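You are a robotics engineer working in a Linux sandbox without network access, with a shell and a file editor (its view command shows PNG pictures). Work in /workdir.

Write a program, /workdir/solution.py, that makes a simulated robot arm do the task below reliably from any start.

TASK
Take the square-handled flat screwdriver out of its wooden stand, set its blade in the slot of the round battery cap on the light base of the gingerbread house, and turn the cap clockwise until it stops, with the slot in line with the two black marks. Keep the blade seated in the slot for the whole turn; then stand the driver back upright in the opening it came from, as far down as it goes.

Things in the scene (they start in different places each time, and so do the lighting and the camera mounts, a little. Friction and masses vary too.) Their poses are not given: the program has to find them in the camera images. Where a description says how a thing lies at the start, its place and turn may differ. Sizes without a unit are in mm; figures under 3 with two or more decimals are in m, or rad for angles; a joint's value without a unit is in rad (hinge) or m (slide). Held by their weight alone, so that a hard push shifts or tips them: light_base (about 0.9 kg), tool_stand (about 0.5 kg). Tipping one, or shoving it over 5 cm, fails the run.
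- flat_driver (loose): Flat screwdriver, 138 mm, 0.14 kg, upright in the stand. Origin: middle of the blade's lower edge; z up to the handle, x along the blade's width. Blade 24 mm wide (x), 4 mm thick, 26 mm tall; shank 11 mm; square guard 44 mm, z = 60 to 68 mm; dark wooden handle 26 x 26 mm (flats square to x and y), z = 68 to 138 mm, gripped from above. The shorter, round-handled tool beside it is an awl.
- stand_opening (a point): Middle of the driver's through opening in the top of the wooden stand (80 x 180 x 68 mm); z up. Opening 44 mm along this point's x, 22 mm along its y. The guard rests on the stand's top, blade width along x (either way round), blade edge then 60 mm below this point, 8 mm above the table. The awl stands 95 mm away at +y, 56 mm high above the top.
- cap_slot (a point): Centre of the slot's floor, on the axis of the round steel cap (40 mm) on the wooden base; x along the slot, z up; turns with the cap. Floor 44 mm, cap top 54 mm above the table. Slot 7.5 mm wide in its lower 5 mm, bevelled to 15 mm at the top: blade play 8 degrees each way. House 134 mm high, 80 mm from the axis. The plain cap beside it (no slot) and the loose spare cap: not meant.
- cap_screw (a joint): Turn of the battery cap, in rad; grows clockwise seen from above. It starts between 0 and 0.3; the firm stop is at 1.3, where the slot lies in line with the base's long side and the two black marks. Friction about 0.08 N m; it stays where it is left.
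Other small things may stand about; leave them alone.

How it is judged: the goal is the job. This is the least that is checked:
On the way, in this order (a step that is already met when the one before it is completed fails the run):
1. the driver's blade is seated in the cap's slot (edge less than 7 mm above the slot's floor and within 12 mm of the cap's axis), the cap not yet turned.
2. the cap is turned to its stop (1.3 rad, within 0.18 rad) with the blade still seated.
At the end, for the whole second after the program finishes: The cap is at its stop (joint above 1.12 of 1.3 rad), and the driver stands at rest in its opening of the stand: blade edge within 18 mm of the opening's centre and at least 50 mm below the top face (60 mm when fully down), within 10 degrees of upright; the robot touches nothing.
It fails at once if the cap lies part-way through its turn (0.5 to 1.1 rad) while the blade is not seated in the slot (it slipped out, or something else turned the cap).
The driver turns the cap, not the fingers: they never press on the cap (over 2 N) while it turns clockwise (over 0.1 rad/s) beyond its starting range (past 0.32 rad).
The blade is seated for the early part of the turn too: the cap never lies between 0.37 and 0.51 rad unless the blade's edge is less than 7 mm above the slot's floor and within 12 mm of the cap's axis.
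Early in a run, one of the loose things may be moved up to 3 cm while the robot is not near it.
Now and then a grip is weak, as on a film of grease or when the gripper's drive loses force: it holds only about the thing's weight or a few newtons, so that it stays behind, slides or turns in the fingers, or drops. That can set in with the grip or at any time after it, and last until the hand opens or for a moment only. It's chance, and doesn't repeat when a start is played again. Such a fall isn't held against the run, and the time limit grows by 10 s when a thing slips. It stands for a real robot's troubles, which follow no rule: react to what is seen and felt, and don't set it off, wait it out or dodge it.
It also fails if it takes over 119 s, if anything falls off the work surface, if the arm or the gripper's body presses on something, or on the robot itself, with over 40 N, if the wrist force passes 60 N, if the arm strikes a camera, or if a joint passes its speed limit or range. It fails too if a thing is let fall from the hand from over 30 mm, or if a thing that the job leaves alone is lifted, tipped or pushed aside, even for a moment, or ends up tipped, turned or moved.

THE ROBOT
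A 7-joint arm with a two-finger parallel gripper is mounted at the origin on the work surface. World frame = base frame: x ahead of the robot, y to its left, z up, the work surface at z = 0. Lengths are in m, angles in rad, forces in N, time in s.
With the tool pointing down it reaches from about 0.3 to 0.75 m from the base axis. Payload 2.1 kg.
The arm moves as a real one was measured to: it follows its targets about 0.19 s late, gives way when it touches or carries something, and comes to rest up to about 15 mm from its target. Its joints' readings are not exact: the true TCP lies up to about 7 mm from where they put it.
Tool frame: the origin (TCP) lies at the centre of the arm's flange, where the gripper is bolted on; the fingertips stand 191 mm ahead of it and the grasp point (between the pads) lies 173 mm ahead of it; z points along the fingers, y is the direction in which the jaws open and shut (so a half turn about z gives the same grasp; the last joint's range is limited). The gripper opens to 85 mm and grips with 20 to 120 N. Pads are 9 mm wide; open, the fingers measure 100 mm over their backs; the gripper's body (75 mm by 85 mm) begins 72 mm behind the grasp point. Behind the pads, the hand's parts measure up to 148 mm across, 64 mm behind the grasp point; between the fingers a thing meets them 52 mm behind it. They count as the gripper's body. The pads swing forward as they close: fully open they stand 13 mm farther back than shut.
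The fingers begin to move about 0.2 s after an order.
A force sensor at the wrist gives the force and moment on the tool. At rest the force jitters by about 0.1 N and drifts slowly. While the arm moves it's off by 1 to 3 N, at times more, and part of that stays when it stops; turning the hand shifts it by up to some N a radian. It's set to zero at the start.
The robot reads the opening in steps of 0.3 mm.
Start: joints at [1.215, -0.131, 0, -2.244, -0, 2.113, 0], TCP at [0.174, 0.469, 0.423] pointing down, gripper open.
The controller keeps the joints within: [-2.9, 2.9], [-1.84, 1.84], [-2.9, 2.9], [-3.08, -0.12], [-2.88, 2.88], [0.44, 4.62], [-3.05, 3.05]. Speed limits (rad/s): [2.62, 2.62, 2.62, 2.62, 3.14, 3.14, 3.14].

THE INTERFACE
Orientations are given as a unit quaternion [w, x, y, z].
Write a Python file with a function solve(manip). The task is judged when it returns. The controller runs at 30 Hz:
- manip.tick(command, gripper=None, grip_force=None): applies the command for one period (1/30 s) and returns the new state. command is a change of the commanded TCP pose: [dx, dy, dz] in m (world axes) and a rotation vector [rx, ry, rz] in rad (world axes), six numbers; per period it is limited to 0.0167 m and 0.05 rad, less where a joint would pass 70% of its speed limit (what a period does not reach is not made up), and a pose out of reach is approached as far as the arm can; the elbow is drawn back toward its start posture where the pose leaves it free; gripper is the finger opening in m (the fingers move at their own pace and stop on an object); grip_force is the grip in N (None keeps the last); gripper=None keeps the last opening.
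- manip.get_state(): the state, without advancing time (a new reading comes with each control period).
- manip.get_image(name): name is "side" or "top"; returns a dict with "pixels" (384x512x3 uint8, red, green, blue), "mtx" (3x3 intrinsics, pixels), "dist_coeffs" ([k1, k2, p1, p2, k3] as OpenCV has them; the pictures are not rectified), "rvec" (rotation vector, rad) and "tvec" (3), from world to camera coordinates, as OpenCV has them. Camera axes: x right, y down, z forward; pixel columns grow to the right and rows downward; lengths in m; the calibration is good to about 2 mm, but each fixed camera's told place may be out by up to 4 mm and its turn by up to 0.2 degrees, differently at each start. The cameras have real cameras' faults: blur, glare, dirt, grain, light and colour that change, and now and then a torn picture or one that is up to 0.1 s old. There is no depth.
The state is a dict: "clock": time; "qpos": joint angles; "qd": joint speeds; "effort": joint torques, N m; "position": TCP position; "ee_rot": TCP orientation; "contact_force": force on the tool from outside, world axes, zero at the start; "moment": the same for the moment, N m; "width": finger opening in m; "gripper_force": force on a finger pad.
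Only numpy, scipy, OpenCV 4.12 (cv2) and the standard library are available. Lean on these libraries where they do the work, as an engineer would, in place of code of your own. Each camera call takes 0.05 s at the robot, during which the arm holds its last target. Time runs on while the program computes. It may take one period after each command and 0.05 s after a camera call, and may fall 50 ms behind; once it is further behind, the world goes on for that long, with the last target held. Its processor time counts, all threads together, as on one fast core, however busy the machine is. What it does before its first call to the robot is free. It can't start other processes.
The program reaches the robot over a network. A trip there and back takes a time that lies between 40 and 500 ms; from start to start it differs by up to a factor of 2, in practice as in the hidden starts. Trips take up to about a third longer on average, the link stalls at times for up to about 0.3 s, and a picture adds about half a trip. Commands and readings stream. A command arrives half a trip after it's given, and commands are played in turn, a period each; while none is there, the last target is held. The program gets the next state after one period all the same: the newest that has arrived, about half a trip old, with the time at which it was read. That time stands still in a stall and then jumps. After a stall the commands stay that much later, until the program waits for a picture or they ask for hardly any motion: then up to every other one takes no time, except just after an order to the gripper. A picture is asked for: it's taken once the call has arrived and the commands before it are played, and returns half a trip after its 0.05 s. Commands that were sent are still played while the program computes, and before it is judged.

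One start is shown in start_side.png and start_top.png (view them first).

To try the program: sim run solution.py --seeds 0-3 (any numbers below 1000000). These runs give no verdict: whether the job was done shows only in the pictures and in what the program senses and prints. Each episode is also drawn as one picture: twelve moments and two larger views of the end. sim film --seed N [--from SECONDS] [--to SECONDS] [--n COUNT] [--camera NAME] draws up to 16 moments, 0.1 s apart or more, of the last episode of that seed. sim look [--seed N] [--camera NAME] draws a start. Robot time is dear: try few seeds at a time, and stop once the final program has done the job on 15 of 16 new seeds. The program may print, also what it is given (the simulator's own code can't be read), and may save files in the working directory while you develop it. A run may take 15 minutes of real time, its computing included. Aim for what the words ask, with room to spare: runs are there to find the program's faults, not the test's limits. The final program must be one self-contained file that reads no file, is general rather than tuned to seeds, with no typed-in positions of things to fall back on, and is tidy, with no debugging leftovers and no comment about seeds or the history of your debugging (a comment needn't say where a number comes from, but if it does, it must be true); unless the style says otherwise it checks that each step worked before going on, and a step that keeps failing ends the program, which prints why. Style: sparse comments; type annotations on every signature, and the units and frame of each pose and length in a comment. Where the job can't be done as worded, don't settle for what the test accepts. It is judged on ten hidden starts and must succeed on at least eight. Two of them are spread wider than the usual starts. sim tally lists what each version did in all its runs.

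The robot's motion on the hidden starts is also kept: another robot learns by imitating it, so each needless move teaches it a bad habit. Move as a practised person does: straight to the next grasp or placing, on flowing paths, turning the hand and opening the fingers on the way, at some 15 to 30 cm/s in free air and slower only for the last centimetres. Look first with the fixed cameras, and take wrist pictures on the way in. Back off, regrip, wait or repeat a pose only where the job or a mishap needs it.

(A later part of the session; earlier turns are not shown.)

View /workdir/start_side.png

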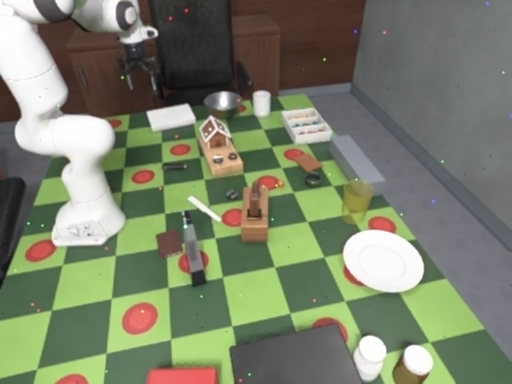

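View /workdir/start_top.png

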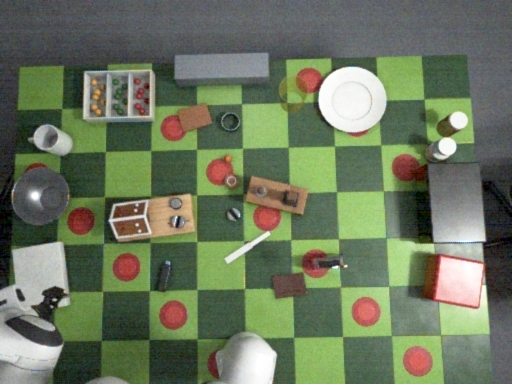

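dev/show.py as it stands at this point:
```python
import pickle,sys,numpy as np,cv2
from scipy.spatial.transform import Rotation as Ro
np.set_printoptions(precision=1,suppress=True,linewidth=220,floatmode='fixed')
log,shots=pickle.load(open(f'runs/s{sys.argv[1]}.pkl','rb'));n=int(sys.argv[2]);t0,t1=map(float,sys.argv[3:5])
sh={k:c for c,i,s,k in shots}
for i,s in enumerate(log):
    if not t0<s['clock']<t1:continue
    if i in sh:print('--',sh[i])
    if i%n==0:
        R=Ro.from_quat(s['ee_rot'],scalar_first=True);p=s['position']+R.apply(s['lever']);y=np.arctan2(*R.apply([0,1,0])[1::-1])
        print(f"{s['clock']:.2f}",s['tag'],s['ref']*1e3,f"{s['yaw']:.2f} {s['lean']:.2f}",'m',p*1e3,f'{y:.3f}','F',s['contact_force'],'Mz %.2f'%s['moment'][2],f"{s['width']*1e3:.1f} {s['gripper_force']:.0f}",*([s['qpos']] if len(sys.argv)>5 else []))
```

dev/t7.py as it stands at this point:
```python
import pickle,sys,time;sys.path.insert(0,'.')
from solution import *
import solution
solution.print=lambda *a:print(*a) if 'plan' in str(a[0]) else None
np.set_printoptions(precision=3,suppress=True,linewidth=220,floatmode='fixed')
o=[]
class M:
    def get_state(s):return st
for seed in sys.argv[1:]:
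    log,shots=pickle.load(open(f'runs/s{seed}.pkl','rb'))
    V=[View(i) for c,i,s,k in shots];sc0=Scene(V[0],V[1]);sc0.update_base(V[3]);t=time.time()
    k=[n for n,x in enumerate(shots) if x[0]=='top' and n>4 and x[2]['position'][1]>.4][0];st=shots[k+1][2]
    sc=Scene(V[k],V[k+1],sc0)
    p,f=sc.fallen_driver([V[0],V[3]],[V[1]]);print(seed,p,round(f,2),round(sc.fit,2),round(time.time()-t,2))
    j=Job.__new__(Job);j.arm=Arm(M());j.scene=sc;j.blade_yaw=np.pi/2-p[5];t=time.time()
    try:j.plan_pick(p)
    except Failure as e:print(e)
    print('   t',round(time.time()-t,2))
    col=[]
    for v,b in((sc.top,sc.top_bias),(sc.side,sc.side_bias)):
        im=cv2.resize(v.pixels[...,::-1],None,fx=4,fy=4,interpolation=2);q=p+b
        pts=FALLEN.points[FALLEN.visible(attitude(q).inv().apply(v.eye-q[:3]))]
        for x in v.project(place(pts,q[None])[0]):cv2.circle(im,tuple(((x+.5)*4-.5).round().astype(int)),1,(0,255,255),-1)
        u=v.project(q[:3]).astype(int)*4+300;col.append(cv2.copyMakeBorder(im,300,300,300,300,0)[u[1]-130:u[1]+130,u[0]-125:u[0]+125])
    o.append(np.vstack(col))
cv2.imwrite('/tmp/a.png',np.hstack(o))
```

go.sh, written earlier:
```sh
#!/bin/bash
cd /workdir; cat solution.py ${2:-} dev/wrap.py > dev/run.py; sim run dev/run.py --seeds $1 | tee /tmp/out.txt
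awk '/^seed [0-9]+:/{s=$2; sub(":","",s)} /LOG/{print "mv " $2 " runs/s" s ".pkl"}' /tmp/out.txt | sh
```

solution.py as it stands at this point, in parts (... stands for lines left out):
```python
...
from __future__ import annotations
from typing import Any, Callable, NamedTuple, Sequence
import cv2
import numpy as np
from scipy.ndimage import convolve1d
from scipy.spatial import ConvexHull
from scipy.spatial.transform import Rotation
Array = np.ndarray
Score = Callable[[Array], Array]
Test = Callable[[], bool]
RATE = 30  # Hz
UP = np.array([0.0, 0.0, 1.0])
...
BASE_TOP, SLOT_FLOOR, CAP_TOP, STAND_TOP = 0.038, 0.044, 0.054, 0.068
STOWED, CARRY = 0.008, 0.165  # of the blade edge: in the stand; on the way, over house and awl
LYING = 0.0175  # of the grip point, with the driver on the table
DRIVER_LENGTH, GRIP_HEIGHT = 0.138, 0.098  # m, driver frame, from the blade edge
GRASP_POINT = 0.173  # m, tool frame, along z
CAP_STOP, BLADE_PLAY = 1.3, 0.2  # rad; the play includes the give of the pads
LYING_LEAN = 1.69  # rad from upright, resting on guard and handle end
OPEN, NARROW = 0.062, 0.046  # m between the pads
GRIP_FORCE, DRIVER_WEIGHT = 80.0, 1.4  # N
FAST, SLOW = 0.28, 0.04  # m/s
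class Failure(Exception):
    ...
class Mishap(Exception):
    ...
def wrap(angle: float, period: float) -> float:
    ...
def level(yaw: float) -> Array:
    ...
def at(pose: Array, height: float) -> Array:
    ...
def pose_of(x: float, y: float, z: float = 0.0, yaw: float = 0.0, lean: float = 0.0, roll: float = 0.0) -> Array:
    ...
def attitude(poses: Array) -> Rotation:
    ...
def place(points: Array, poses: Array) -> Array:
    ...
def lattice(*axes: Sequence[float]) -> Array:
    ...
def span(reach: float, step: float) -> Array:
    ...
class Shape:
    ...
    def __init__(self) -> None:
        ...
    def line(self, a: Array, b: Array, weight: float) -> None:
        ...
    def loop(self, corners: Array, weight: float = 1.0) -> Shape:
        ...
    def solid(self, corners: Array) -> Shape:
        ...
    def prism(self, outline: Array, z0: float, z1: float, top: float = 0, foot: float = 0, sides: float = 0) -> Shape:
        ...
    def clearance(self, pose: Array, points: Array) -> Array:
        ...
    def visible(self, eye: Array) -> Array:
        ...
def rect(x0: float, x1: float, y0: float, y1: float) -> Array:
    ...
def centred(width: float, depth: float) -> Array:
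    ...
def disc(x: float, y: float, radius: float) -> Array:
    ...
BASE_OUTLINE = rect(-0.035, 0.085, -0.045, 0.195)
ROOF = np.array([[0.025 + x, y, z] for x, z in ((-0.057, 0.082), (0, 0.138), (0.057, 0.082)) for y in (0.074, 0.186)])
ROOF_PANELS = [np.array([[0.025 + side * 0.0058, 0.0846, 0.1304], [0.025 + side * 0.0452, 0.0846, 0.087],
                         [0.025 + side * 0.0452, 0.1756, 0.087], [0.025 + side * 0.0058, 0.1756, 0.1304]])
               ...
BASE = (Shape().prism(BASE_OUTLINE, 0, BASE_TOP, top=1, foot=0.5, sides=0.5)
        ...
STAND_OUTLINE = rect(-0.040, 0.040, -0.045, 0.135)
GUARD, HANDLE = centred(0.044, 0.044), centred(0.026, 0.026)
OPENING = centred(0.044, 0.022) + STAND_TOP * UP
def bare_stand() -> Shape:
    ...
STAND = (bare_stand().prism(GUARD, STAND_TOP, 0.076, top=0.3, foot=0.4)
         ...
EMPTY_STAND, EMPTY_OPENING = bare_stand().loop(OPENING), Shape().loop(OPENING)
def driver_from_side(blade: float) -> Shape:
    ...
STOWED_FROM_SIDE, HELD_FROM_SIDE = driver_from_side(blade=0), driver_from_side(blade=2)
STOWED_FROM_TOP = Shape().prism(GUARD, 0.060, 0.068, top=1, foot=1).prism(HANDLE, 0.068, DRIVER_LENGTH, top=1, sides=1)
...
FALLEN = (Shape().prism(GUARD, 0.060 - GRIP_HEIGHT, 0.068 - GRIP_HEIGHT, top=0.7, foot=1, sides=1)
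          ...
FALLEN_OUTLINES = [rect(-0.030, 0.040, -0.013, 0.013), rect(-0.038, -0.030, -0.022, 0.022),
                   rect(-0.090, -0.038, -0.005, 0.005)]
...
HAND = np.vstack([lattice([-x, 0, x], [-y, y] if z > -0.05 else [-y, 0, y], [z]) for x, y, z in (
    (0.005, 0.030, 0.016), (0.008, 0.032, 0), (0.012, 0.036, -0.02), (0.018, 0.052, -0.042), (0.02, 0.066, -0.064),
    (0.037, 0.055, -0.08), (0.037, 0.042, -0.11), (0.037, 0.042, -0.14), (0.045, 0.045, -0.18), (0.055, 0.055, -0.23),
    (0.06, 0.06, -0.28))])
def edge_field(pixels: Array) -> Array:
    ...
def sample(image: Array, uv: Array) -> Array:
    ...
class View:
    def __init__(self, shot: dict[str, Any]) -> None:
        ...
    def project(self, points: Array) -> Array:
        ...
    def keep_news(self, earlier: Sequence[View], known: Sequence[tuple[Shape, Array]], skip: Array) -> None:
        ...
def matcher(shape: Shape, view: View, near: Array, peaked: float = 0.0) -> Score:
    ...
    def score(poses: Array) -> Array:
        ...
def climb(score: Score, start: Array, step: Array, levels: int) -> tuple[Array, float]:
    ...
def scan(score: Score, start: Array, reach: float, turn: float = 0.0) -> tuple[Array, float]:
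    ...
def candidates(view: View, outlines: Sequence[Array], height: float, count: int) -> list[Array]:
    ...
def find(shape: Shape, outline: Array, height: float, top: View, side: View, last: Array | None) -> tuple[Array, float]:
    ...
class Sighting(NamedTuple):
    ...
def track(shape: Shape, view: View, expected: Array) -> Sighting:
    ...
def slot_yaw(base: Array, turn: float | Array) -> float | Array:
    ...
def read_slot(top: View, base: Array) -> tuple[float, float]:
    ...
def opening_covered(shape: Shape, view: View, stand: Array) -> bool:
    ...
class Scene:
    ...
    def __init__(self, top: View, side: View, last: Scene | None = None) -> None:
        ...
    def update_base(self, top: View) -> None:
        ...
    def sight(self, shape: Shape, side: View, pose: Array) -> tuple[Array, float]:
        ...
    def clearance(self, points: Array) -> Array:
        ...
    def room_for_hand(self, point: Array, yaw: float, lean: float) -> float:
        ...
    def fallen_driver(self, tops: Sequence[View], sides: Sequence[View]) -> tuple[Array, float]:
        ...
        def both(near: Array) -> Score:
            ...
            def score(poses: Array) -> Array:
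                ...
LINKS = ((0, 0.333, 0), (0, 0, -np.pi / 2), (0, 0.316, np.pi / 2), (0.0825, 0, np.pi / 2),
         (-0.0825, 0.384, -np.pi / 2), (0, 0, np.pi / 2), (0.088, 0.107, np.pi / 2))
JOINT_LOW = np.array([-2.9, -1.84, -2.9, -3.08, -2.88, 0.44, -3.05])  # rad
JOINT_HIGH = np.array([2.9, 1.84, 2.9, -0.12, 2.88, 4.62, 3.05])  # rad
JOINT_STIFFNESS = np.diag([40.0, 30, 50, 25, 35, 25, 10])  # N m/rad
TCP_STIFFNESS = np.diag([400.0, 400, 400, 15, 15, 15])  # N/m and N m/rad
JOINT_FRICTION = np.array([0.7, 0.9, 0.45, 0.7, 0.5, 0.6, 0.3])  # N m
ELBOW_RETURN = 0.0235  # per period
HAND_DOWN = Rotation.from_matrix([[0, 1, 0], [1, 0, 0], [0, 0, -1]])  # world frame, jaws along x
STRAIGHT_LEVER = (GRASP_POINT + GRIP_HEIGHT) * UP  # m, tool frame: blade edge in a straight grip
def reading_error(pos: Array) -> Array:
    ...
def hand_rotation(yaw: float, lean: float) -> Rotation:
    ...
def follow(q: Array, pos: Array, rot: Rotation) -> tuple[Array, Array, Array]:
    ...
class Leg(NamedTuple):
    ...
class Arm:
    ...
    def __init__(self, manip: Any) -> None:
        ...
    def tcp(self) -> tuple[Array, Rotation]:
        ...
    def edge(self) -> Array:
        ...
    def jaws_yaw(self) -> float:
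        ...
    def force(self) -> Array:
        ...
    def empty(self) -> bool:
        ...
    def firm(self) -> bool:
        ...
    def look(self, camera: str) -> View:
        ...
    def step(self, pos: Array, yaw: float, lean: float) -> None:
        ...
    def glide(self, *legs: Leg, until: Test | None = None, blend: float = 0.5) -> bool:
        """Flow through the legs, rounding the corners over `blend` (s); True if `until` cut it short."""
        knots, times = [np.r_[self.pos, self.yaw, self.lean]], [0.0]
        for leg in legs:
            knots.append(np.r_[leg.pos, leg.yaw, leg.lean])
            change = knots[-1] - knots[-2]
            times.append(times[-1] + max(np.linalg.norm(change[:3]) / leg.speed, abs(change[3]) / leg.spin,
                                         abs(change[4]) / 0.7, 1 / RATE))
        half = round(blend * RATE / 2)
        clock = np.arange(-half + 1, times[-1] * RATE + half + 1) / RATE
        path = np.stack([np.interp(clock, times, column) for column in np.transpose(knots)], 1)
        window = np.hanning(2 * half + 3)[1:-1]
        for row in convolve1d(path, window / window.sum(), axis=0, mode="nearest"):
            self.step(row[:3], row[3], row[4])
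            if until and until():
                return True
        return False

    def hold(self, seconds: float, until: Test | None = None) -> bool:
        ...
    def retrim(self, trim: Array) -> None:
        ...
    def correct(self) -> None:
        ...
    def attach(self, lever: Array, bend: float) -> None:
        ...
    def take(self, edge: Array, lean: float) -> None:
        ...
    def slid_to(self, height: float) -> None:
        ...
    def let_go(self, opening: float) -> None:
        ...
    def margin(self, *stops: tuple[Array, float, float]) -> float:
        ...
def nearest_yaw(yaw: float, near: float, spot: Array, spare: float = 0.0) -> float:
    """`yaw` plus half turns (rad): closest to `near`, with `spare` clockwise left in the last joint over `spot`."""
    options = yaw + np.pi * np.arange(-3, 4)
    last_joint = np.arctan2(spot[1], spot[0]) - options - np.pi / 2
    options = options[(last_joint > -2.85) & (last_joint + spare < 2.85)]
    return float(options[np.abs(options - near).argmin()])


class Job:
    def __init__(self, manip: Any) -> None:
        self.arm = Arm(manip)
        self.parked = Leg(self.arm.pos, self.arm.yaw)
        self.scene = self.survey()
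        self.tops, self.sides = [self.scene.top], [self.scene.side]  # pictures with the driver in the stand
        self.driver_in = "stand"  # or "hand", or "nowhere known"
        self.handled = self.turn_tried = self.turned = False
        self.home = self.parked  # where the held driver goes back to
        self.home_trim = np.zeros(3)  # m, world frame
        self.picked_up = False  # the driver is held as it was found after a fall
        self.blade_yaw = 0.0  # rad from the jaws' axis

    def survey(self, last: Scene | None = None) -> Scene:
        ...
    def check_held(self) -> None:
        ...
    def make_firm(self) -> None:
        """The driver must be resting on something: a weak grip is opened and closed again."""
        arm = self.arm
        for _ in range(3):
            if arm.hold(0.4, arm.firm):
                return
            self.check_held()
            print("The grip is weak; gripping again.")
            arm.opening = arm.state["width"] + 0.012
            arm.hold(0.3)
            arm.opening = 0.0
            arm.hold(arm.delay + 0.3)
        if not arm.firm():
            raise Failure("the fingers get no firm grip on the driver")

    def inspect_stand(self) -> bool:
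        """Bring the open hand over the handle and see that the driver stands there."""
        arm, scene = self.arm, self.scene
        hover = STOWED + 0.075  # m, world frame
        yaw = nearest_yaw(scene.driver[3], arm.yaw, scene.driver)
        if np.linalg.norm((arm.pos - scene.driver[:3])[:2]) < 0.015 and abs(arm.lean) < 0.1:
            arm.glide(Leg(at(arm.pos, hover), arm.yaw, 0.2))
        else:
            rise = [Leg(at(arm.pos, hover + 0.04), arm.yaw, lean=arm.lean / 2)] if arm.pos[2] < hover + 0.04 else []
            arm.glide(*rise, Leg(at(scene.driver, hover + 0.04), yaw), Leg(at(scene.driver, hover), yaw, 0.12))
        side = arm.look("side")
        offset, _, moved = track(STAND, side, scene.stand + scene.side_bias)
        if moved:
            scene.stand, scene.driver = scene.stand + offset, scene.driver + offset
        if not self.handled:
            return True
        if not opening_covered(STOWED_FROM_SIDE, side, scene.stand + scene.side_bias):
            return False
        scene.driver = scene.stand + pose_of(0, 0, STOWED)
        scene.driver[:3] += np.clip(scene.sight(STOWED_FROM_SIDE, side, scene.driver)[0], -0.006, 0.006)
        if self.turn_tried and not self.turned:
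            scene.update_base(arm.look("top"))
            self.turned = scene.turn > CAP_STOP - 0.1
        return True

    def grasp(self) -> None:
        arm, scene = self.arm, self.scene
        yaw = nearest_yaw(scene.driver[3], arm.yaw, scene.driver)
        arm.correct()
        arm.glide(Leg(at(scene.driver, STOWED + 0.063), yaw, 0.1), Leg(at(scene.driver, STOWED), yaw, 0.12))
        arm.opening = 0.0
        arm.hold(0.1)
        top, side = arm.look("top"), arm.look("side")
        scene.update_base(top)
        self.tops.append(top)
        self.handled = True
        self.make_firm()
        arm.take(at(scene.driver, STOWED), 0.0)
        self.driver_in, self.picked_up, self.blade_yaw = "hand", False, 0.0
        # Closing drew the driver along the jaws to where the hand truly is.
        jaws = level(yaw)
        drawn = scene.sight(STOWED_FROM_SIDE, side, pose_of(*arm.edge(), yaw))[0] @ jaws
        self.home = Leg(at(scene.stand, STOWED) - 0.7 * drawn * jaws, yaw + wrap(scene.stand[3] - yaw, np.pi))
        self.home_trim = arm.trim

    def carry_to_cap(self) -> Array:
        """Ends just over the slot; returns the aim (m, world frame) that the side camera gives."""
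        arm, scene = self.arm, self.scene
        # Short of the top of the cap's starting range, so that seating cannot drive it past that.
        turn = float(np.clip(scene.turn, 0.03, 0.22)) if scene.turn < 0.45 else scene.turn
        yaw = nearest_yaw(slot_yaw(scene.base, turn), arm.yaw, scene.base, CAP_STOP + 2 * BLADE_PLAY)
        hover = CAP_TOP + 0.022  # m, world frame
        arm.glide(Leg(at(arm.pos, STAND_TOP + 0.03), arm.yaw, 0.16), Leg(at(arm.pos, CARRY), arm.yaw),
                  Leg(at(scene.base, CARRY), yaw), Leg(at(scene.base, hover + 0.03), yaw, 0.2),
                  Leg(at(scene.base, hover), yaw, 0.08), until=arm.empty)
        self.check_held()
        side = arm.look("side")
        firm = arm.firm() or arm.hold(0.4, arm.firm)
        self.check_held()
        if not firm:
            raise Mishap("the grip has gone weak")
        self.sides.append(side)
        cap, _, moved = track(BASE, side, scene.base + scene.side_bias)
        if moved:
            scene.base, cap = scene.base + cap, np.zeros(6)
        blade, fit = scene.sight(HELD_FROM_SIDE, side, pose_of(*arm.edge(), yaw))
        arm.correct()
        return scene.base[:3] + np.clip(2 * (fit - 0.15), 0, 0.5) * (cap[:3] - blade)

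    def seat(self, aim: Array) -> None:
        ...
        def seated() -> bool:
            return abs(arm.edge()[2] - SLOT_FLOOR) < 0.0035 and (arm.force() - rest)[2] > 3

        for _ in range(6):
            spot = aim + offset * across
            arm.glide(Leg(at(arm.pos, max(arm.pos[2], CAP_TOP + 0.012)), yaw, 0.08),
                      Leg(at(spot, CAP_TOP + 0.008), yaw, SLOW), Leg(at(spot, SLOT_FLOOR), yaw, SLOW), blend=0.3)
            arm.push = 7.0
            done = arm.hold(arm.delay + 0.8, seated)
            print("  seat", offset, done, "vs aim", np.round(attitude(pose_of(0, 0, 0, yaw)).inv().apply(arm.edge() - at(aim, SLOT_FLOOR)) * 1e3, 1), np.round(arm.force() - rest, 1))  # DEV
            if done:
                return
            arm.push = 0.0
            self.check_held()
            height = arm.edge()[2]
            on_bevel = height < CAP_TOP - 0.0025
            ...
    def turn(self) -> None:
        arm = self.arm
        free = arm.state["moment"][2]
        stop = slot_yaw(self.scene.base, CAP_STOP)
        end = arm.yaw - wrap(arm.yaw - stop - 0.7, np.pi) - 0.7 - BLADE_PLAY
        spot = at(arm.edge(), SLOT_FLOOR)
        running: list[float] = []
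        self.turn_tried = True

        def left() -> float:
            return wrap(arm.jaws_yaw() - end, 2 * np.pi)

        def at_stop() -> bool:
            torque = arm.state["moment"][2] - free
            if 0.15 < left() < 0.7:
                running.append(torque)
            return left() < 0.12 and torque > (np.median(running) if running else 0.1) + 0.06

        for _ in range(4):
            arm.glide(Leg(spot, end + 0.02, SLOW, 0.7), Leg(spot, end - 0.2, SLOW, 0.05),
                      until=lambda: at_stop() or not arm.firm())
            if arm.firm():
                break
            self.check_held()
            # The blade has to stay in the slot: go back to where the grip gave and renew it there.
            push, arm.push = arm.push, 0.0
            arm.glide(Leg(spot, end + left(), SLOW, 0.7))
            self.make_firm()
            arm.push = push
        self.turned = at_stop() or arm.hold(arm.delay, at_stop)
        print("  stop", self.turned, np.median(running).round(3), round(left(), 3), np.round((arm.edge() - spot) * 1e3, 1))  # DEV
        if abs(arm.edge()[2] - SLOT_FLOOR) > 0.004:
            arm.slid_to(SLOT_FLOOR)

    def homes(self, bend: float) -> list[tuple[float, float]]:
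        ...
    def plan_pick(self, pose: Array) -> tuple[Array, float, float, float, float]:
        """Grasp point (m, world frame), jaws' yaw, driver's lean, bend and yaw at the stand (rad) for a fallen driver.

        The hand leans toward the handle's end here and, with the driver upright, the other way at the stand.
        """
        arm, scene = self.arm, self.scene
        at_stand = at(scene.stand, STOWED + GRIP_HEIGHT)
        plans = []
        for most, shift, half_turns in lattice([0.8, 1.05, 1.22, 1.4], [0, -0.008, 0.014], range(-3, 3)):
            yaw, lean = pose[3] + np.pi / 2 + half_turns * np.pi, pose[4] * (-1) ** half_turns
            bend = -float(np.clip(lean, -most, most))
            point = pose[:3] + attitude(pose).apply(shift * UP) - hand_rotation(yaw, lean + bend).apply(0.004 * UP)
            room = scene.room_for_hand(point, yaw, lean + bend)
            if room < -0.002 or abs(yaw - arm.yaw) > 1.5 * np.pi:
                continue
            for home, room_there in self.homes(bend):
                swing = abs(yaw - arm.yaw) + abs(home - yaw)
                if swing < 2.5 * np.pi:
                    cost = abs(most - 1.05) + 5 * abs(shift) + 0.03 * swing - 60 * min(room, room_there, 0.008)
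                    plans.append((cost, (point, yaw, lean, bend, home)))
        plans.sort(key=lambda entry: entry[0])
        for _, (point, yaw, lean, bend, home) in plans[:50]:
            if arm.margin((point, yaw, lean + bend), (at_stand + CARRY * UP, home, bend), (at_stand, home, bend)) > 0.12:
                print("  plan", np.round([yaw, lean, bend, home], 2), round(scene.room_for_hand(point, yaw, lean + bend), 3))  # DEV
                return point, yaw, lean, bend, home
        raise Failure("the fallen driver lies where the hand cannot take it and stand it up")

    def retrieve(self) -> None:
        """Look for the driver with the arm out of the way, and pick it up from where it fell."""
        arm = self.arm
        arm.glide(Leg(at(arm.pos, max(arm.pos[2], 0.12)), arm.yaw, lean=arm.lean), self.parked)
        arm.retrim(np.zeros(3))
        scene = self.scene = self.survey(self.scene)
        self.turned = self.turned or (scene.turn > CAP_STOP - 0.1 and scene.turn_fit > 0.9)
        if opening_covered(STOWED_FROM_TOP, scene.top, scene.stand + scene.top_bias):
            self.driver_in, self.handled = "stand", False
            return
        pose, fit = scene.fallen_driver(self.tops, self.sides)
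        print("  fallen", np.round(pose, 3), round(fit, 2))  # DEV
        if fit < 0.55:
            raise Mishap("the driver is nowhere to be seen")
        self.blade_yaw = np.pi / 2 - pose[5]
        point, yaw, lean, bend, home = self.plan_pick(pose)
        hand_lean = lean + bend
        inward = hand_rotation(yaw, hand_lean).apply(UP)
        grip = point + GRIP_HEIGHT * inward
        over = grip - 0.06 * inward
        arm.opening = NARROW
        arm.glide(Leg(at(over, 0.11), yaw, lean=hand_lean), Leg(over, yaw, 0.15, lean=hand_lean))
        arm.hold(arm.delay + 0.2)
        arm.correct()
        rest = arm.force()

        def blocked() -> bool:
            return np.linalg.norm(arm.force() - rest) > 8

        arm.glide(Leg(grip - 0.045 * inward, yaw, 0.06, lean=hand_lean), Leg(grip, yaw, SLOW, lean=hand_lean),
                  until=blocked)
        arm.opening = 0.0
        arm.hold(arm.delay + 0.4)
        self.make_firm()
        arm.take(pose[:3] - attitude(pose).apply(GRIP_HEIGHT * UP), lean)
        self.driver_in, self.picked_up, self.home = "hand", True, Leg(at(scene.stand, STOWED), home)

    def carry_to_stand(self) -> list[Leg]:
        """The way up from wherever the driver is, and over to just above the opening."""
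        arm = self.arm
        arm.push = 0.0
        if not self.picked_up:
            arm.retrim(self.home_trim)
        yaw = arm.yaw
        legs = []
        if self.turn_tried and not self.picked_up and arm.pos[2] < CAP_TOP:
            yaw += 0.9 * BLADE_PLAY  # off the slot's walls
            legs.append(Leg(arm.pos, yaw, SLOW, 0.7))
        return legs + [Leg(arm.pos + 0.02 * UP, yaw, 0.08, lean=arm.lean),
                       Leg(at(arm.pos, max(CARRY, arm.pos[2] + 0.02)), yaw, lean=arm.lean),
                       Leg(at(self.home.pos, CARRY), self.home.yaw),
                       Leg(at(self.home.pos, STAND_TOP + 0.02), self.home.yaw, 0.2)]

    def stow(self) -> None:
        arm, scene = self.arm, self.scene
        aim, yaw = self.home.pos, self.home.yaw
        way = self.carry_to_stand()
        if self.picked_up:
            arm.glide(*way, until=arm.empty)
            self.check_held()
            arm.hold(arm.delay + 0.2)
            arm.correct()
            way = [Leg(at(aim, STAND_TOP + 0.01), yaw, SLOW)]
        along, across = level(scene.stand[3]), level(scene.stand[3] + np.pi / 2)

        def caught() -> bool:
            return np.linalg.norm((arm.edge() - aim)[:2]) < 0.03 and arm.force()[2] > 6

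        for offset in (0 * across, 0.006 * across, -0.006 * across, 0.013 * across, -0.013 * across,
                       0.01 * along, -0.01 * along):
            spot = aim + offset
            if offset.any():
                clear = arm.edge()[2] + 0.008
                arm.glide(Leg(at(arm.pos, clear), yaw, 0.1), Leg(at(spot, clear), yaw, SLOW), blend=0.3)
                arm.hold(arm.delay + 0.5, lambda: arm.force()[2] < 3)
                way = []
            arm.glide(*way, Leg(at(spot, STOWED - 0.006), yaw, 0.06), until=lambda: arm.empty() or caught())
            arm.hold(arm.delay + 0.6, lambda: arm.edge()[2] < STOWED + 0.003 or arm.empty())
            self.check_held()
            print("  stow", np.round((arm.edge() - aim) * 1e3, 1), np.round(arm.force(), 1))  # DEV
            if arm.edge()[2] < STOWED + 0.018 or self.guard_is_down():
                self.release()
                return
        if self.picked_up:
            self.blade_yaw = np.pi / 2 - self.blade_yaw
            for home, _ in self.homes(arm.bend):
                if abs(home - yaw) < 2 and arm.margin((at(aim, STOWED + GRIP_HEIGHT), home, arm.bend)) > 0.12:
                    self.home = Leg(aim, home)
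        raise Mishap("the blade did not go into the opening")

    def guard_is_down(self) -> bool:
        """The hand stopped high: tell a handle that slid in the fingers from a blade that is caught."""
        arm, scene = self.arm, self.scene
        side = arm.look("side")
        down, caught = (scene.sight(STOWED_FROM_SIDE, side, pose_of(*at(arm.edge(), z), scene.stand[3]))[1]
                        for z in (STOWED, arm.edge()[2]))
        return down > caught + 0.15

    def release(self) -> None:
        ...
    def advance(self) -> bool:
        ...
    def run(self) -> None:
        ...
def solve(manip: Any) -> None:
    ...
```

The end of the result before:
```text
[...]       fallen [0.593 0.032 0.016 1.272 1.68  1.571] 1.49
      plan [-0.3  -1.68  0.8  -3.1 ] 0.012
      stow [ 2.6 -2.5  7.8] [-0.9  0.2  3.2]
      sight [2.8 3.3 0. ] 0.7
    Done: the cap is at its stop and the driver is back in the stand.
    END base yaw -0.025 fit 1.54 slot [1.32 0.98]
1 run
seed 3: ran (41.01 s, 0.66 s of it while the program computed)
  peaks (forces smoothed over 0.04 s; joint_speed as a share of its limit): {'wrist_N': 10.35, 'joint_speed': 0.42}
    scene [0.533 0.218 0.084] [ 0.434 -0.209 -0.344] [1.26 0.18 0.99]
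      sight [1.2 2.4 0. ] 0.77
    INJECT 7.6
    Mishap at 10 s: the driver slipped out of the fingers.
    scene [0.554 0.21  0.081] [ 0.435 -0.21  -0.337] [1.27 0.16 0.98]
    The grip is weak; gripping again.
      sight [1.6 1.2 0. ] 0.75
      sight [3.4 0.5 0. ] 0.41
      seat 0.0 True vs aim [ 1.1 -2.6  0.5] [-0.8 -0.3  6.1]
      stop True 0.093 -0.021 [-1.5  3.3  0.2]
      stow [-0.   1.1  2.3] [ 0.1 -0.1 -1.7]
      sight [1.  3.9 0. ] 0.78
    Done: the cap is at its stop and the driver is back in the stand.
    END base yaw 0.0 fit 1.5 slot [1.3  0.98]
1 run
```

```bash
cd /workdir; sim film --seed 19 --from 32 --to 55 --n 16; python dev/show.py 3 4 20 27; cp runs/s13.pkl runs/s213.pkl; python dev/t7.py 213; python -c "
import cv2;a=cv2.imread('/tmp/a.png');cv2.imwrite('/tmp/a.png',cv2.resize(np.hstack([a[:260],a[260:]]),None,fx=2,fy=2)) if (np:=__import__('numpy')) else 0"
```

View /tmp/a.png

```text
picture: /workdir/pics/part_2_19.png
-- side
20.03 make_firm [ 435.0 -212.8    8.0] -0.27 0.00 m [ 440.9 -212.4    7.9] -0.265 F [-0.1  0.2 -0.4] Mz 0.00 25.9 6
20.18 make_firm [ 435.0 -212.8    8.0] -0.27 0.00 m [ 440.9 -212.4    7.9] -0.265 F [-0.2  0.1 -0.5] Mz 0.00 25.9 6
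20.33 make_firm [ 435.0 -212.8    8.0] -0.27 0.00 m [ 440.9 -212.4    7.9] -0.265 F [-0.2  0.2 -0.4] Mz 0.00 25.9 6
20.47 make_firm [ 435.0 -212.8    8.0] -0.27 0.00 m [ 440.9 -212.4    7.9] -0.265 F [-0.3 -0.0 -0.2] Mz -0.01 25.9 6
20.57 make_firm [ 435.0 -212.8    8.0] -0.27 0.00 m [ 440.9 -212.4    7.8] -0.266 F [-0.3 -0.1  0.5] Mz 0.00 25.9 6
20.73 make_firm [ 435.0 -212.8    8.0] -0.27 0.00 m [ 440.9 -212.2    7.7] -0.266 F [-0.3 -0.2  0.4] Mz 0.00 25.9 6
20.82 make_firm [ 435.0 -212.8    8.0] -0.27 0.00 m [ 440.9 -212.0    7.6] -0.266 F [-0.1 -0.1  0.3] Mz -0.01 25.9 6
21.00 make_firm [ 435.0 -212.8    8.0] -0.27 0.00 m [ 441.0 -211.8    7.5] -0.266 F [-0.1  0.2 -0.1] Mz -0.00 29.5 0
21.13 make_firm [ 435.0 -212.8    8.0] -0.27 0.00 m [ 441.1 -211.4    7.4] -0.266 F [ 0.2  0.1 -0.0] Mz 0.01 37.8 0
21.27 make_firm [ 435.0 -212.8    8.0] -0.27 0.00 m [ 441.2 -211.0    7.3] -0.266 F [ 0.0  0.2 -0.2] Mz -0.00 37.8 0
21.39 make_firm [ 435.0 -212.8    8.0] -0.27 0.00 m [ 441.9 -211.0    7.8] -0.266 F [ 0.6 -0.1  0.3] Mz -0.00 24.2 78
21.48 make_firm [ 435.0 -212.8    8.0] -0.27 0.00 m [ 442.1 -211.0    8.1] -0.266 F [ 0.3  0.1 -1.4] Mz 0.00 24.2 78
21.67 make_firm [ 435.0 -212.8    8.0] -0.27 0.00 m [ 441.7 -210.5    7.7] -0.266 F [-0.1 -0.1 -1.4] Mz -0.00 24.2 78
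21.80 carry_to_cap [ 434.4 -215.1    8.4] -0.27 0.00 m [ 441.1 -212.6    8.0] -0.266 F [-0.4 -0.1  0.6] Mz -0.01 24.2 78
21.92 carry_to_cap [ 434.4 -215.1   11.3] -0.27 0.00 m [ 441.1 -212.6    7.9] -0.266 F [-0.6  0.0  1.5] Mz -0.00 24.2 78
22.04 carry_to_cap [ 434.4 -215.1   21.9] -0.27 0.00 m [ 441.1 -212.6    8.0] -0.267 F [-0.4  0.0  1.3] Mz -0.02 24.2 78
22.18 carry_to_cap [ 434.4 -215.1   40.4] -0.27 0.00 m [ 441.2 -212.5    8.0] -0.267 F [-0.4 -0.2  0.8] Mz -0.01 24.2 78
22.32 carry_to_cap [ 434.4 -215.1   61.7] -0.27 0.00 m [ 441.3 -212.5    8.1] -0.267 F [-0.2  0.0 -1.6] Mz -0.00 24.2 78
22.44 carry_to_cap [ 434.4 -215.1   84.4] -0.27 0.00 m [ 442.3 -212.3    9.4] -0.267 F [ 0.0 -0.3 -1.9] Mz -0.00 24.2 78
22.59 carry_to_cap [ 434.4 -214.9  112.2] -0.27 0.00 m [ 442.6 -211.6   18.2] -0.265 F [ 0.2 -0.4 -1.9] Mz -0.00 24.2 78
22.73 carry_to_cap [ 435.7 -210.1  141.5] -0.27 0.00 m [ 443.6 -211.4   36.2] -0.265 F [ 1.0 -0.1 -1.5] Mz 0.00 24.2 78
22.85 carry_to_cap [ 440.8 -192.1  159.9] -0.27 0.00 m [ 445.1 -211.8   58.3] -0.264 F [ 0.8 -0.4 -2.0] Mz -0.00 24.2 78
22.97 carry_to_cap [ 449.6 -160.9  164.8] -0.28 0.00 m [ 445.6 -211.9   79.9] -0.264 F [ 0.3  0.1 -1.2] Mz -0.00 24.2 78
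23.13 carry_to_cap [ 459.6 -125.1  165.0] -0.28 0.00 m [ 444.8 -210.9  113.0] -0.264 F [ 0.6 -0.5 -1.4] Mz 0.00 24.2 78
23.25 carry_to_cap [469.7 -89.2 165.0] -0.29 0.00 m [ 446.1 -206.6  138.3] -0.266 F [ 0.4 -0.4 -1.0] Mz 0.00 24.2 78
23.39 carry_to_cap [479.8 -53.2 165.0] -0.30 0.00 m [ 451.2 -192.6  162.2] -0.269 F [ 0.8 -1.3  0.5] Mz 0.00 24.2 78
23.53 carry_to_cap [489.9 -17.3 165.0] -0.31 0.00 m [ 459.7 -164.5  171.5] -0.273 F [ 0.6 -1.1 -0.7] Mz 0.00 24.2 78
23.59 carry_to_cap [500.0  18.7 165.0] -0.31 0.00 m [ 464.6 -148.8  172.3] -0.275 F [-0.2 -0.7 -2.2] Mz 0.00 24.2 78
23.80 carry_to_cap [510.0  54.6 165.0] -0.32 0.00 m [479.0 -86.6 170.8] -0.281 F [ 0.7  2.0 -2.6] Mz -0.00 24.2 78
23.93 carry_to_cap [520.1  90.5 165.0] -0.33 0.00 m [485.4 -49.2 168.8] -0.287 F [ 0.6  0.9 -0.6] Mz 0.00 24.2 78
24.02 carry_to_cap [530.2 126.5 165.0] -0.33 0.00 m [490.4 -27.0 168.2] -0.292 F [ 1.4  1.4 -1.7] Mz 0.00 24.2 78
24.19 carry_to_cap [540.2 162.0 164.7] -0.34 0.00 m [503.1  19.3 168.4] -0.302 F [ 0.7 -0.3 -1.7] Mz -0.01 24.2 78
24.33 carry_to_cap [548.4 191.2 159.7] -0.35 0.00 m [513.9  58.4 168.7] -0.310 F [ 0.7  1.0 -3.4] Mz 0.00 24.2 78
24.47 carry_to_cap [552.6 206.4 144.4] -0.35 0.00 m [523.2  96.7 168.9] -0.319 F [-1.5  0.2 -1.2] Mz -0.00 24.2 78
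24.60 carry_to_cap [553.6 209.7 122.1] -0.35 0.00 m [531.7 133.4 169.2] -0.326 F [-0.0 -0.1  0.4] Mz -0.00 24.2 78
24.73 carry_to_cap [553.6 209.7 103.3] -0.35 0.00 m [540.3 168.5 169.2] -0.333 F [ 0.2 -0.8 -0.9] Mz -0.00 24.2 78
24.82 carry_to_cap [553.6 209.7  90.5] -0.35 0.00 m [546.0 188.7 167.7] -0.336 F [ 0.6  2.0 -1.2] Mz 0.01 24.2 78
25.00 carry_to_cap [553.6 209.7  81.7] -0.35 0.00 m [552.1 216.5 152.0] -0.342 F [0.3 2.7 0.2] Mz 0.01 24.2 78
25.08 carry_to_cap [553.6 209.7  77.1] -0.35 0.00 m [554.5 221.2 138.9] -0.344 F [ 0.1  1.3 -2.2] Mz -0.00 24.2 78
25.22 carry_to_cap [553.6 209.7  76.0] -0.35 0.00 m [558.2 221.9 115.8] -0.347 F [ 1.2  1.3 -2.5] Mz 0.00 24.2 78
-- side
25.96 seat [554.7 214.1  77.2] -0.35 0.00 m [559.0 218.8  77.2] -0.349 F [-0.0 -0.2 -1.7] Mz -0.01 24.2 78
26.06 seat [554.4 213.7  75.6] -0.35 0.00 m [559.1 218.7  77.2] -0.349 F [ 0.1 -0.1 -1.9] Mz -0.00 24.2 78
26.23 seat [553.5 212.4  70.9] -0.35 0.00 m [559.2 218.5  77.2] -0.349 F [ 0.1 -0.0 -1.7] Mz 0.01 24.2 78
26.34 seat [552.6 211.1  65.8] -0.35 0.00 m [559.2 218.5  77.2] -0.349 F [ 0.1 -0.1 -1.7] Mz 0.00 24.2 78
26.52 seat [552.0 210.2  60.7] -0.35 0.00 m [559.4 218.2  77.1] -0.349 F [-0.2 -0.0 -1.6] Mz 0.01 24.2 78
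26.60 seat [551.9 210.1  55.3] -0.35 0.00 m [559.6 217.9  76.8] -0.349 F [ 0.3 -0.1 -1.1] Mz 0.00 24.2 78
26.78 seat [551.9 210.1  50.0] -0.35 0.00 m [559.1 216.2  72.8] -0.351 F [ 0.6  0.3 -1.7] Mz -0.01 24.2 78
26.92 seat [551.9 210.1  45.4] -0.35 0.00 m [558.1 214.4  67.7] -0.350 F [ 0.1  0.2 -2.2] Mz -0.01 24.2 78
213 [0.482 0.076 0.063 1.279 1.770 1.571] 0.6 1.14 2.11
the fallen driver lies where the hand cannot take it and stand it up
   t 0.07
```

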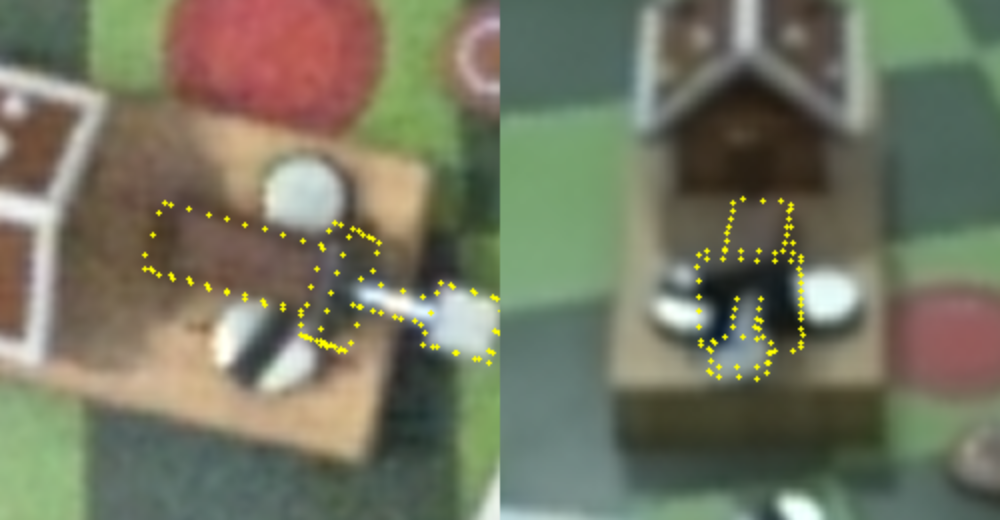

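View /workdir/pics/part_2_19.png

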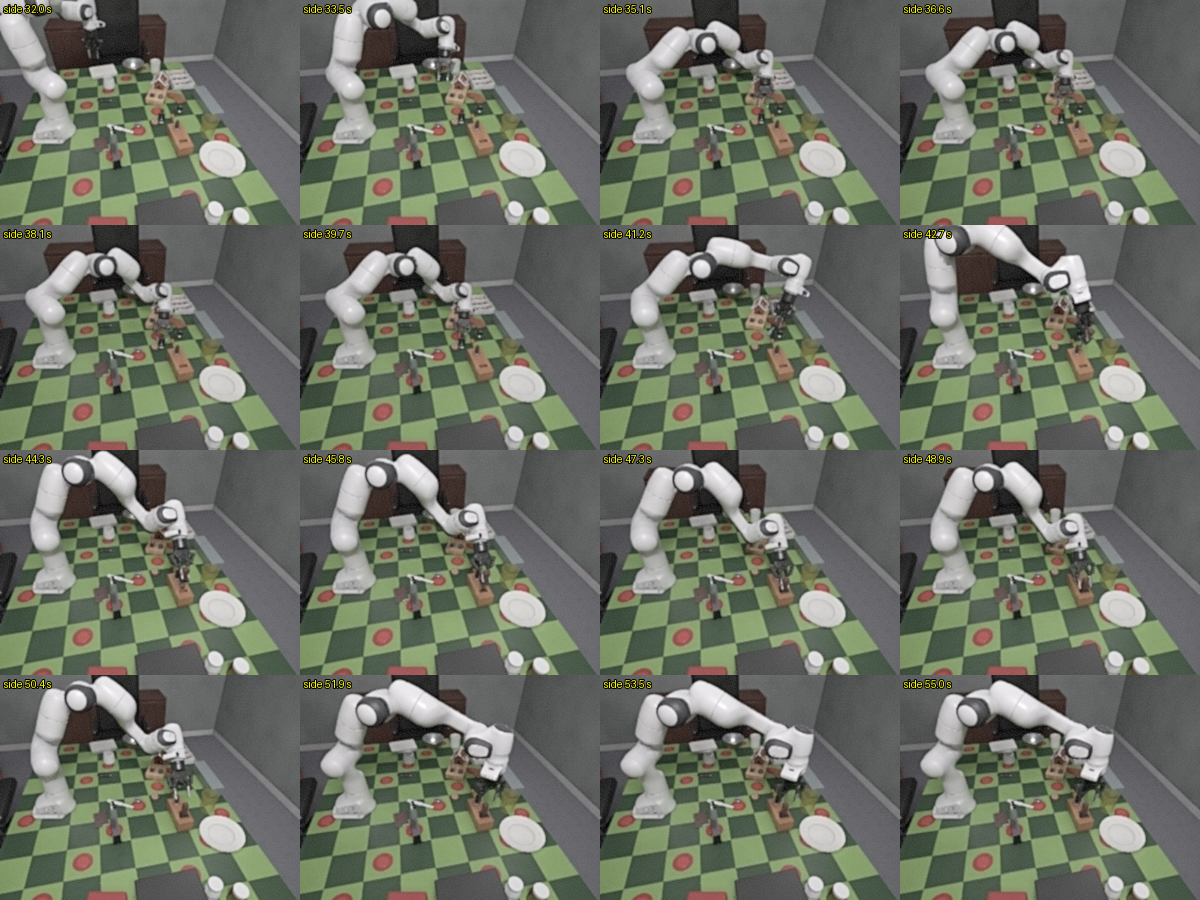

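```bash
cd /workdir; python - <<'E'
s=open('solution.py').read()
def rep(a,b):
    global s
    assert s.count(a)==1,a
    s=s.replace(a,b)
# path kept within the arm's comfortable ring
rep('''        window = np.hanning''','''        # Bow the path around the arm's own column, and draw it in where height shortens the reach.
        radius = np.hypot(path[:, 0], path[:, 1])
        inner = min(0.36, *(np.hypot(knot[0], knot[1]) for knot in knots))  # m, world frame
        outer = 0.088 + np.sqrt(0.705 ** 2 - (path[:, 2] + 0.045) ** 2)  # m, world frame
        path[:, :2] *= (np.clip(radius, inner, outer) / radius)[:, None]
        window = np.hanning''')
rep("(last_joint > -2.85) & (last_joint + spare < 2.85)","(last_joint > -2.8) & (last_joint + spare < 2.8)")
rep("        self.home_trim = np.zeros(3)  # m, world frame\n","")
rep("        self.home_trim = arm.trim\n","")
rep('''        # Short of the top of the cap's starting range, so that seating cannot drive it past that.
        turn = float(np.clip(scene.turn, 0.03, 0.22)) if scene.turn < 0.45 else scene.turn
''','''        if scene.turn < 0.45:
            turn = float(np.clip(scene.turn, 0.03, 0.22))  # rad: seating must not drive the cap past its start range
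        else:
            turn = scene.turn if self.turn_tried else 0.15  # rad: misread, so the middle of the start range
''')
a=s.index('''        side = arm.look("side")
        firm = arm''');b=s.index("        if moved:\n            scene.base, cap")
s=s[:a]+'''        for _ in range(3):
            side = arm.look("side")
            cap, found, moved = track(BASE, side, scene.base + scene.side_bias)
            if found:
                break
        firm = arm.firm() or arm.hold(0.4, arm.firm)
        self.check_held()
        if not firm:
            raise Mishap("the grip has gone weak")
        self.sides.append(side)
'''+s[b:]
rep("arm.hold(arm.delay + 0.8, seated)","arm.hold(arm.delay + 1.1, seated)")
rep('''            arm.push = 0.0
            self.check_held()
            height = arm.edge()[2]
''','''            self.check_held()
            height = arm.edge()[2]
            if height < SLOT_FLOOR - 0.0035 and offset == 0:  # in the slot, and the fingers slid down the handle
                arm.slid_to(SLOT_FLOOR)
                arm.glide(Leg(at(arm.pos, SLOT_FLOOR), yaw, SLOW))
                return
            arm.push = 0.0
''')
a=s.index("            self.check_held()\n            # The blade has");b=s.index("        self.turned = at_stop()")
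s=s[:a]+'''            # The blade has to stay in the slot, so the grip is renewed there, with the push kept up.
            gave_at = end + left()
            arm.hold(arm.delay)
            if arm.state["width"] > 0.028:
                arm.glide(Leg(arm.pos, gave_at, SLOW, 0.7))
            self.make_firm()
            arm.slid_to(SLOT_FLOOR)
            arm.glide(Leg(spot, arm.yaw, SLOW))
'''+s[b:]
rep('''        if not self.picked_up:
            arm.retrim(self.home_trim)
        yaw = arm.yaw
        legs = []
''','''        arm.retrim(np.zeros(3))
        yaw = arm.yaw
        legs = []
''')
rep("if self.turn_tried and not self.picked_up and arm.pos[2] < CAP_TOP:","if self.turn_tried and np.linalg.norm(arm.edge() - at(self.scene.base, SLOT_FLOOR)) < 0.03:")
a=s.index("            if offset.any():");b=s.index("        if self.picked_up:\n            self.blade_yaw")
s=s[:a]+'''            way = way or [Leg(at(spot, arm.pos[2]), yaw, SLOW)]
            arm.glide(*way, Leg(at(spot, STOWED - 0.004), yaw, 0.03 if offset.any() else 0.06),
                      until=lambda: arm.empty() or caught())
            arm.hold(arm.delay + 1.0, lambda: arm.edge()[2] < STOWED + 0.003 or arm.empty())
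            self.check_held()
            print("  stow", np.round((arm.edge() - aim) * 1e3, 1), np.round(arm.force(), 1))  # DEV
            if arm.edge()[2] < STOWED + 0.018 or self.guard_is_down():
                self.release()
                return
            arm.glide(Leg(at(arm.pos, arm.edge()[2] + 0.012), yaw, 0.1), blend=0.3)
            arm.hold(arm.delay + 0.5, lambda: arm.force()[2] < 3)
            way = []
'''+s[b:]
rep("        return down > caught + 0.15","        return down > caught + 0.15 or arm.edge()[2] < STOWED + 0.018")
rep('''for most, shift, half_turns in lattice([0.8, 1.05, 1.22, 1.4], [0, -0.008, 0.014], range(-3, 3)):''','''# Limits on the bend (rad); shifts of the grasp point along the handle and back along the fingers (m).
        for most, shift, back, half_turns in lattice([0.8, 1.05, 1.22, 1.4], [0, -0.008, 0.014], [0.004, 0.009],
                                                     range(-3, 3)):''')
rep(".apply(0.004 * UP)\n            room",".apply(back * UP)\n            room")
rep("5 * abs(shift) +","5 * (abs(shift) + back) +")
rep("plans[:50]","plans[:80]")
open('solution.py','w').write(s)
E
python dev/t7.py 213 114 115
cat > dev/i_weak.py <<'E'

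# dev only: low grip force from mid-turn until the hand opens
_tick=None
_step=Arm.step;_I={'on':None}
def _istep(self,pos,yaw,lean):
    global GRIP_FORCE
    import sys
    if _I['on'] is None and sys._getframe(2).f_code.co_name=='turn':
        _I['n']=_I.get('n',0)+1
        if _I['n']>30:_I['on']=True;print('INJECT',self.state['clock'])
    if _I['on'] and self.opening>0:_I['on']=False
    if _I['on']:GRIP_FORCE=20.
    _step(self,pos,yaw,lean);GRIP_FORCE=80.
Arm.step=_istep
E
F='track|LOG|error|drawn|printed|covered'; dev/go.sh 28 dev/i_weak.py | grep -v -E "$F";  dev/go.sh 29 dev/i_slideback.py | grep -v -E "$F"; dev/go.sh 30 dev/i_slot.py | grep -v -E "$F"
```

```text
213 [0.482 0.076 0.063 1.279 1.770 1.571] 0.6 1.14 2.32
  plan [-0.290 -1.770  1.220 -0.490] 0.002
   t 0.31
114 [ 0.571 -0.004  0.019  1.055  1.720  1.571] 1.12 1.13 2.35
the fallen driver lies where the hand cannot take it and stand it up
   t 3.48
115 [ 0.462 -0.265  0.018  4.611  1.680  1.571] 1.46 1.06 2.25
the fallen driver lies where the hand cannot take it and stand it up
   t 0.16
seed 28: ran (47.57 s, 0.49 s of it while the program computed)
  peaks (forces smoothed over 0.04 s; joint_speed as a share of its limit): {'wrist_N': 11.79, 'joint_speed': 0.34}
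    scene [ 0.55  -0.239 -0.461] [0.563 0.086 0.449] [1.29 0.02 0.98]
    The grip is weak; gripping again.
      sight [0.2 1.2 0. ] 0.61
      sight [-1.1 -1.6  0. ] 0.35
      seat 0.0 False vs aim [-0.3 -1.   4.7] [-1.8 -0.8 12.4]
      seat -0.004 False vs aim [-1.1 -1.4  4.8] [-0.6 -0.3 10.2]
    Mishap at 18 s: the handle slid in the fingers.
      stow [1.7 1.9 1.4] [-0.3  0.1 -0.7]
      sight [ 1.5 -0.3  0. ] 0.72
    The grip is weak; gripping again.
      sight [-1.   1.3  0. ] 0.63
      sight [-2.9  0.8  0. ] 0.21
      seat 0.0 True vs aim [-1.4  1.1 -0.2] [-0.7  0.9 10.1]
    INJECT 34.0167
      stop True 0.098 -0.033 [ 1.6 -0.5 -0.3]
      stow [1.6 1.7 2.2] [ 0.3  0.2 -1.5]
      sight [ 1.7 -0.8  0. ] 0.71
    Done: the cap is at its stop and the driver is back in the stand.
    END base yaw -0.02 fit 1.57 slot [1.3  0.98]
1 run
seed 29: ran (28.08 s, 0.46 s of it while the program computed)
  peaks (forces smoothed over 0.04 s; joint_speed as a share of its limit): {'wrist_N': 21.28, 'joint_speed': 0.27}
    scene [ 0.408 -0.184 -0.236] [ 0.573  0.065 -0.122] [1.09 0.28 0.98]
      sight [-0.3 -1.1  0. ] 0.57
      sight [-0.1  6.9  0. ] 0.13
      seat 0.0 True vs aim [-1.3 -1.4 -0.7] [-2.1  0.7 16.3]
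      stop True 0.094 -0.033 [ 0.4  1.9 -0.6]
    INJECT 18.5
      stow [11.   2.3 50.4] [-4.1  0.3 19.9]
      sight [-2.1 -1.   0. ] 0.4
      sight [-2.4  1.2  0. ] 0.22
      sight [ 4.  -1.4  0. ] 0.47
    Done: the cap is at its stop and the driver is back in the stand.
    END base yaw -0.02 fit 1.77 slot [1.28 0.99]
1 run
seed 30: ran (98.59 s, 3.7 s of it while the program computed)
  peaks (forces smoothed over 0.04 s; joint_speed as a share of its limit): {'wrist_N': 13.5, 'joint_speed': 0.29}
    scene [ 0.539 -0.266  0.094] [ 0.456  0.283 -0.393] [1.21 0.14 0.99]
      sight [-1.9 -0.2  0. ] 0.59
      sight [-0.3 -1.7  0. ] 0.46
      seat 0.0 True vs aim [-2.5 -1.8 -0.2] [-4.7  1.7 35.6]
      stop True 0.086 -0.004 [0.  3.6 0.2]
    INJECT 16.4
    Mishap at 18 s: the driver slipped out of the fingers.
    scene [ 0.556 -0.255  0.081] [ 0.456  0.283 -0.393] [1.05 1.28 0.98]
      fallen [ 0.78  -0.21   0.018  3.564  1.7    0.   ] 1.04
      plan [-1.15  1.7  -1.05 -1.96] 0.033
    Mishap at 32 s: the driver slipped out of the fingers.
    scene [ 0.556 -0.255  0.081] [ 0.456  0.283 -0.395] [1.05 1.3  0.99]
      fallen [ 0.783 -0.216  0.018  3.762  1.7    0.   ] 1.02
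      plan [-0.95  1.7  -1.05 -1.97] 0.039
    Mishap at 48 s: the driver slipped out of the fingers.
    scene [ 0.556 -0.255  0.081] [ 0.456  0.283 -0.395] [1.05 1.3  0.98]
      fallen [ 0.796 -0.207  0.018  3.579  1.7    0.   ] 0.88
      plan [-1.13  1.7  -1.05 -1.97] 0.042
    Mishap at 64 s: the driver slipped out of the fingers.
    scene [ 0.556 -0.255  0.084] [ 0.456  0.283 -0.395] [1.04 1.3  0.99]
      fallen [ 0.796 -0.207  0.018  3.579  1.69   0.   ] 0.88
      plan [-1.13  1.69 -1.05 -1.97] 0.043
    Mishap at 80 s: the driver slipped out of the fingers.
    scene [ 0.556 -0.255  0.081] [ 0.456  0.283 -0.393] [1.05 1.3  0.99]
      fallen [ 0.796 -0.207  0.018  3.579  1.69   0.   ] 0.89
      plan [-1.13  1.69 -1.05 -1.96] 0.043
    Mishap at 96 s: the driver slipped out of the fingers.
    Stopped: too many mishaps, the last being that the driver slipped out of the fingers.
    END base yaw -0.01 fit 0.64 slot [-0.3   0.59]
1 run
```

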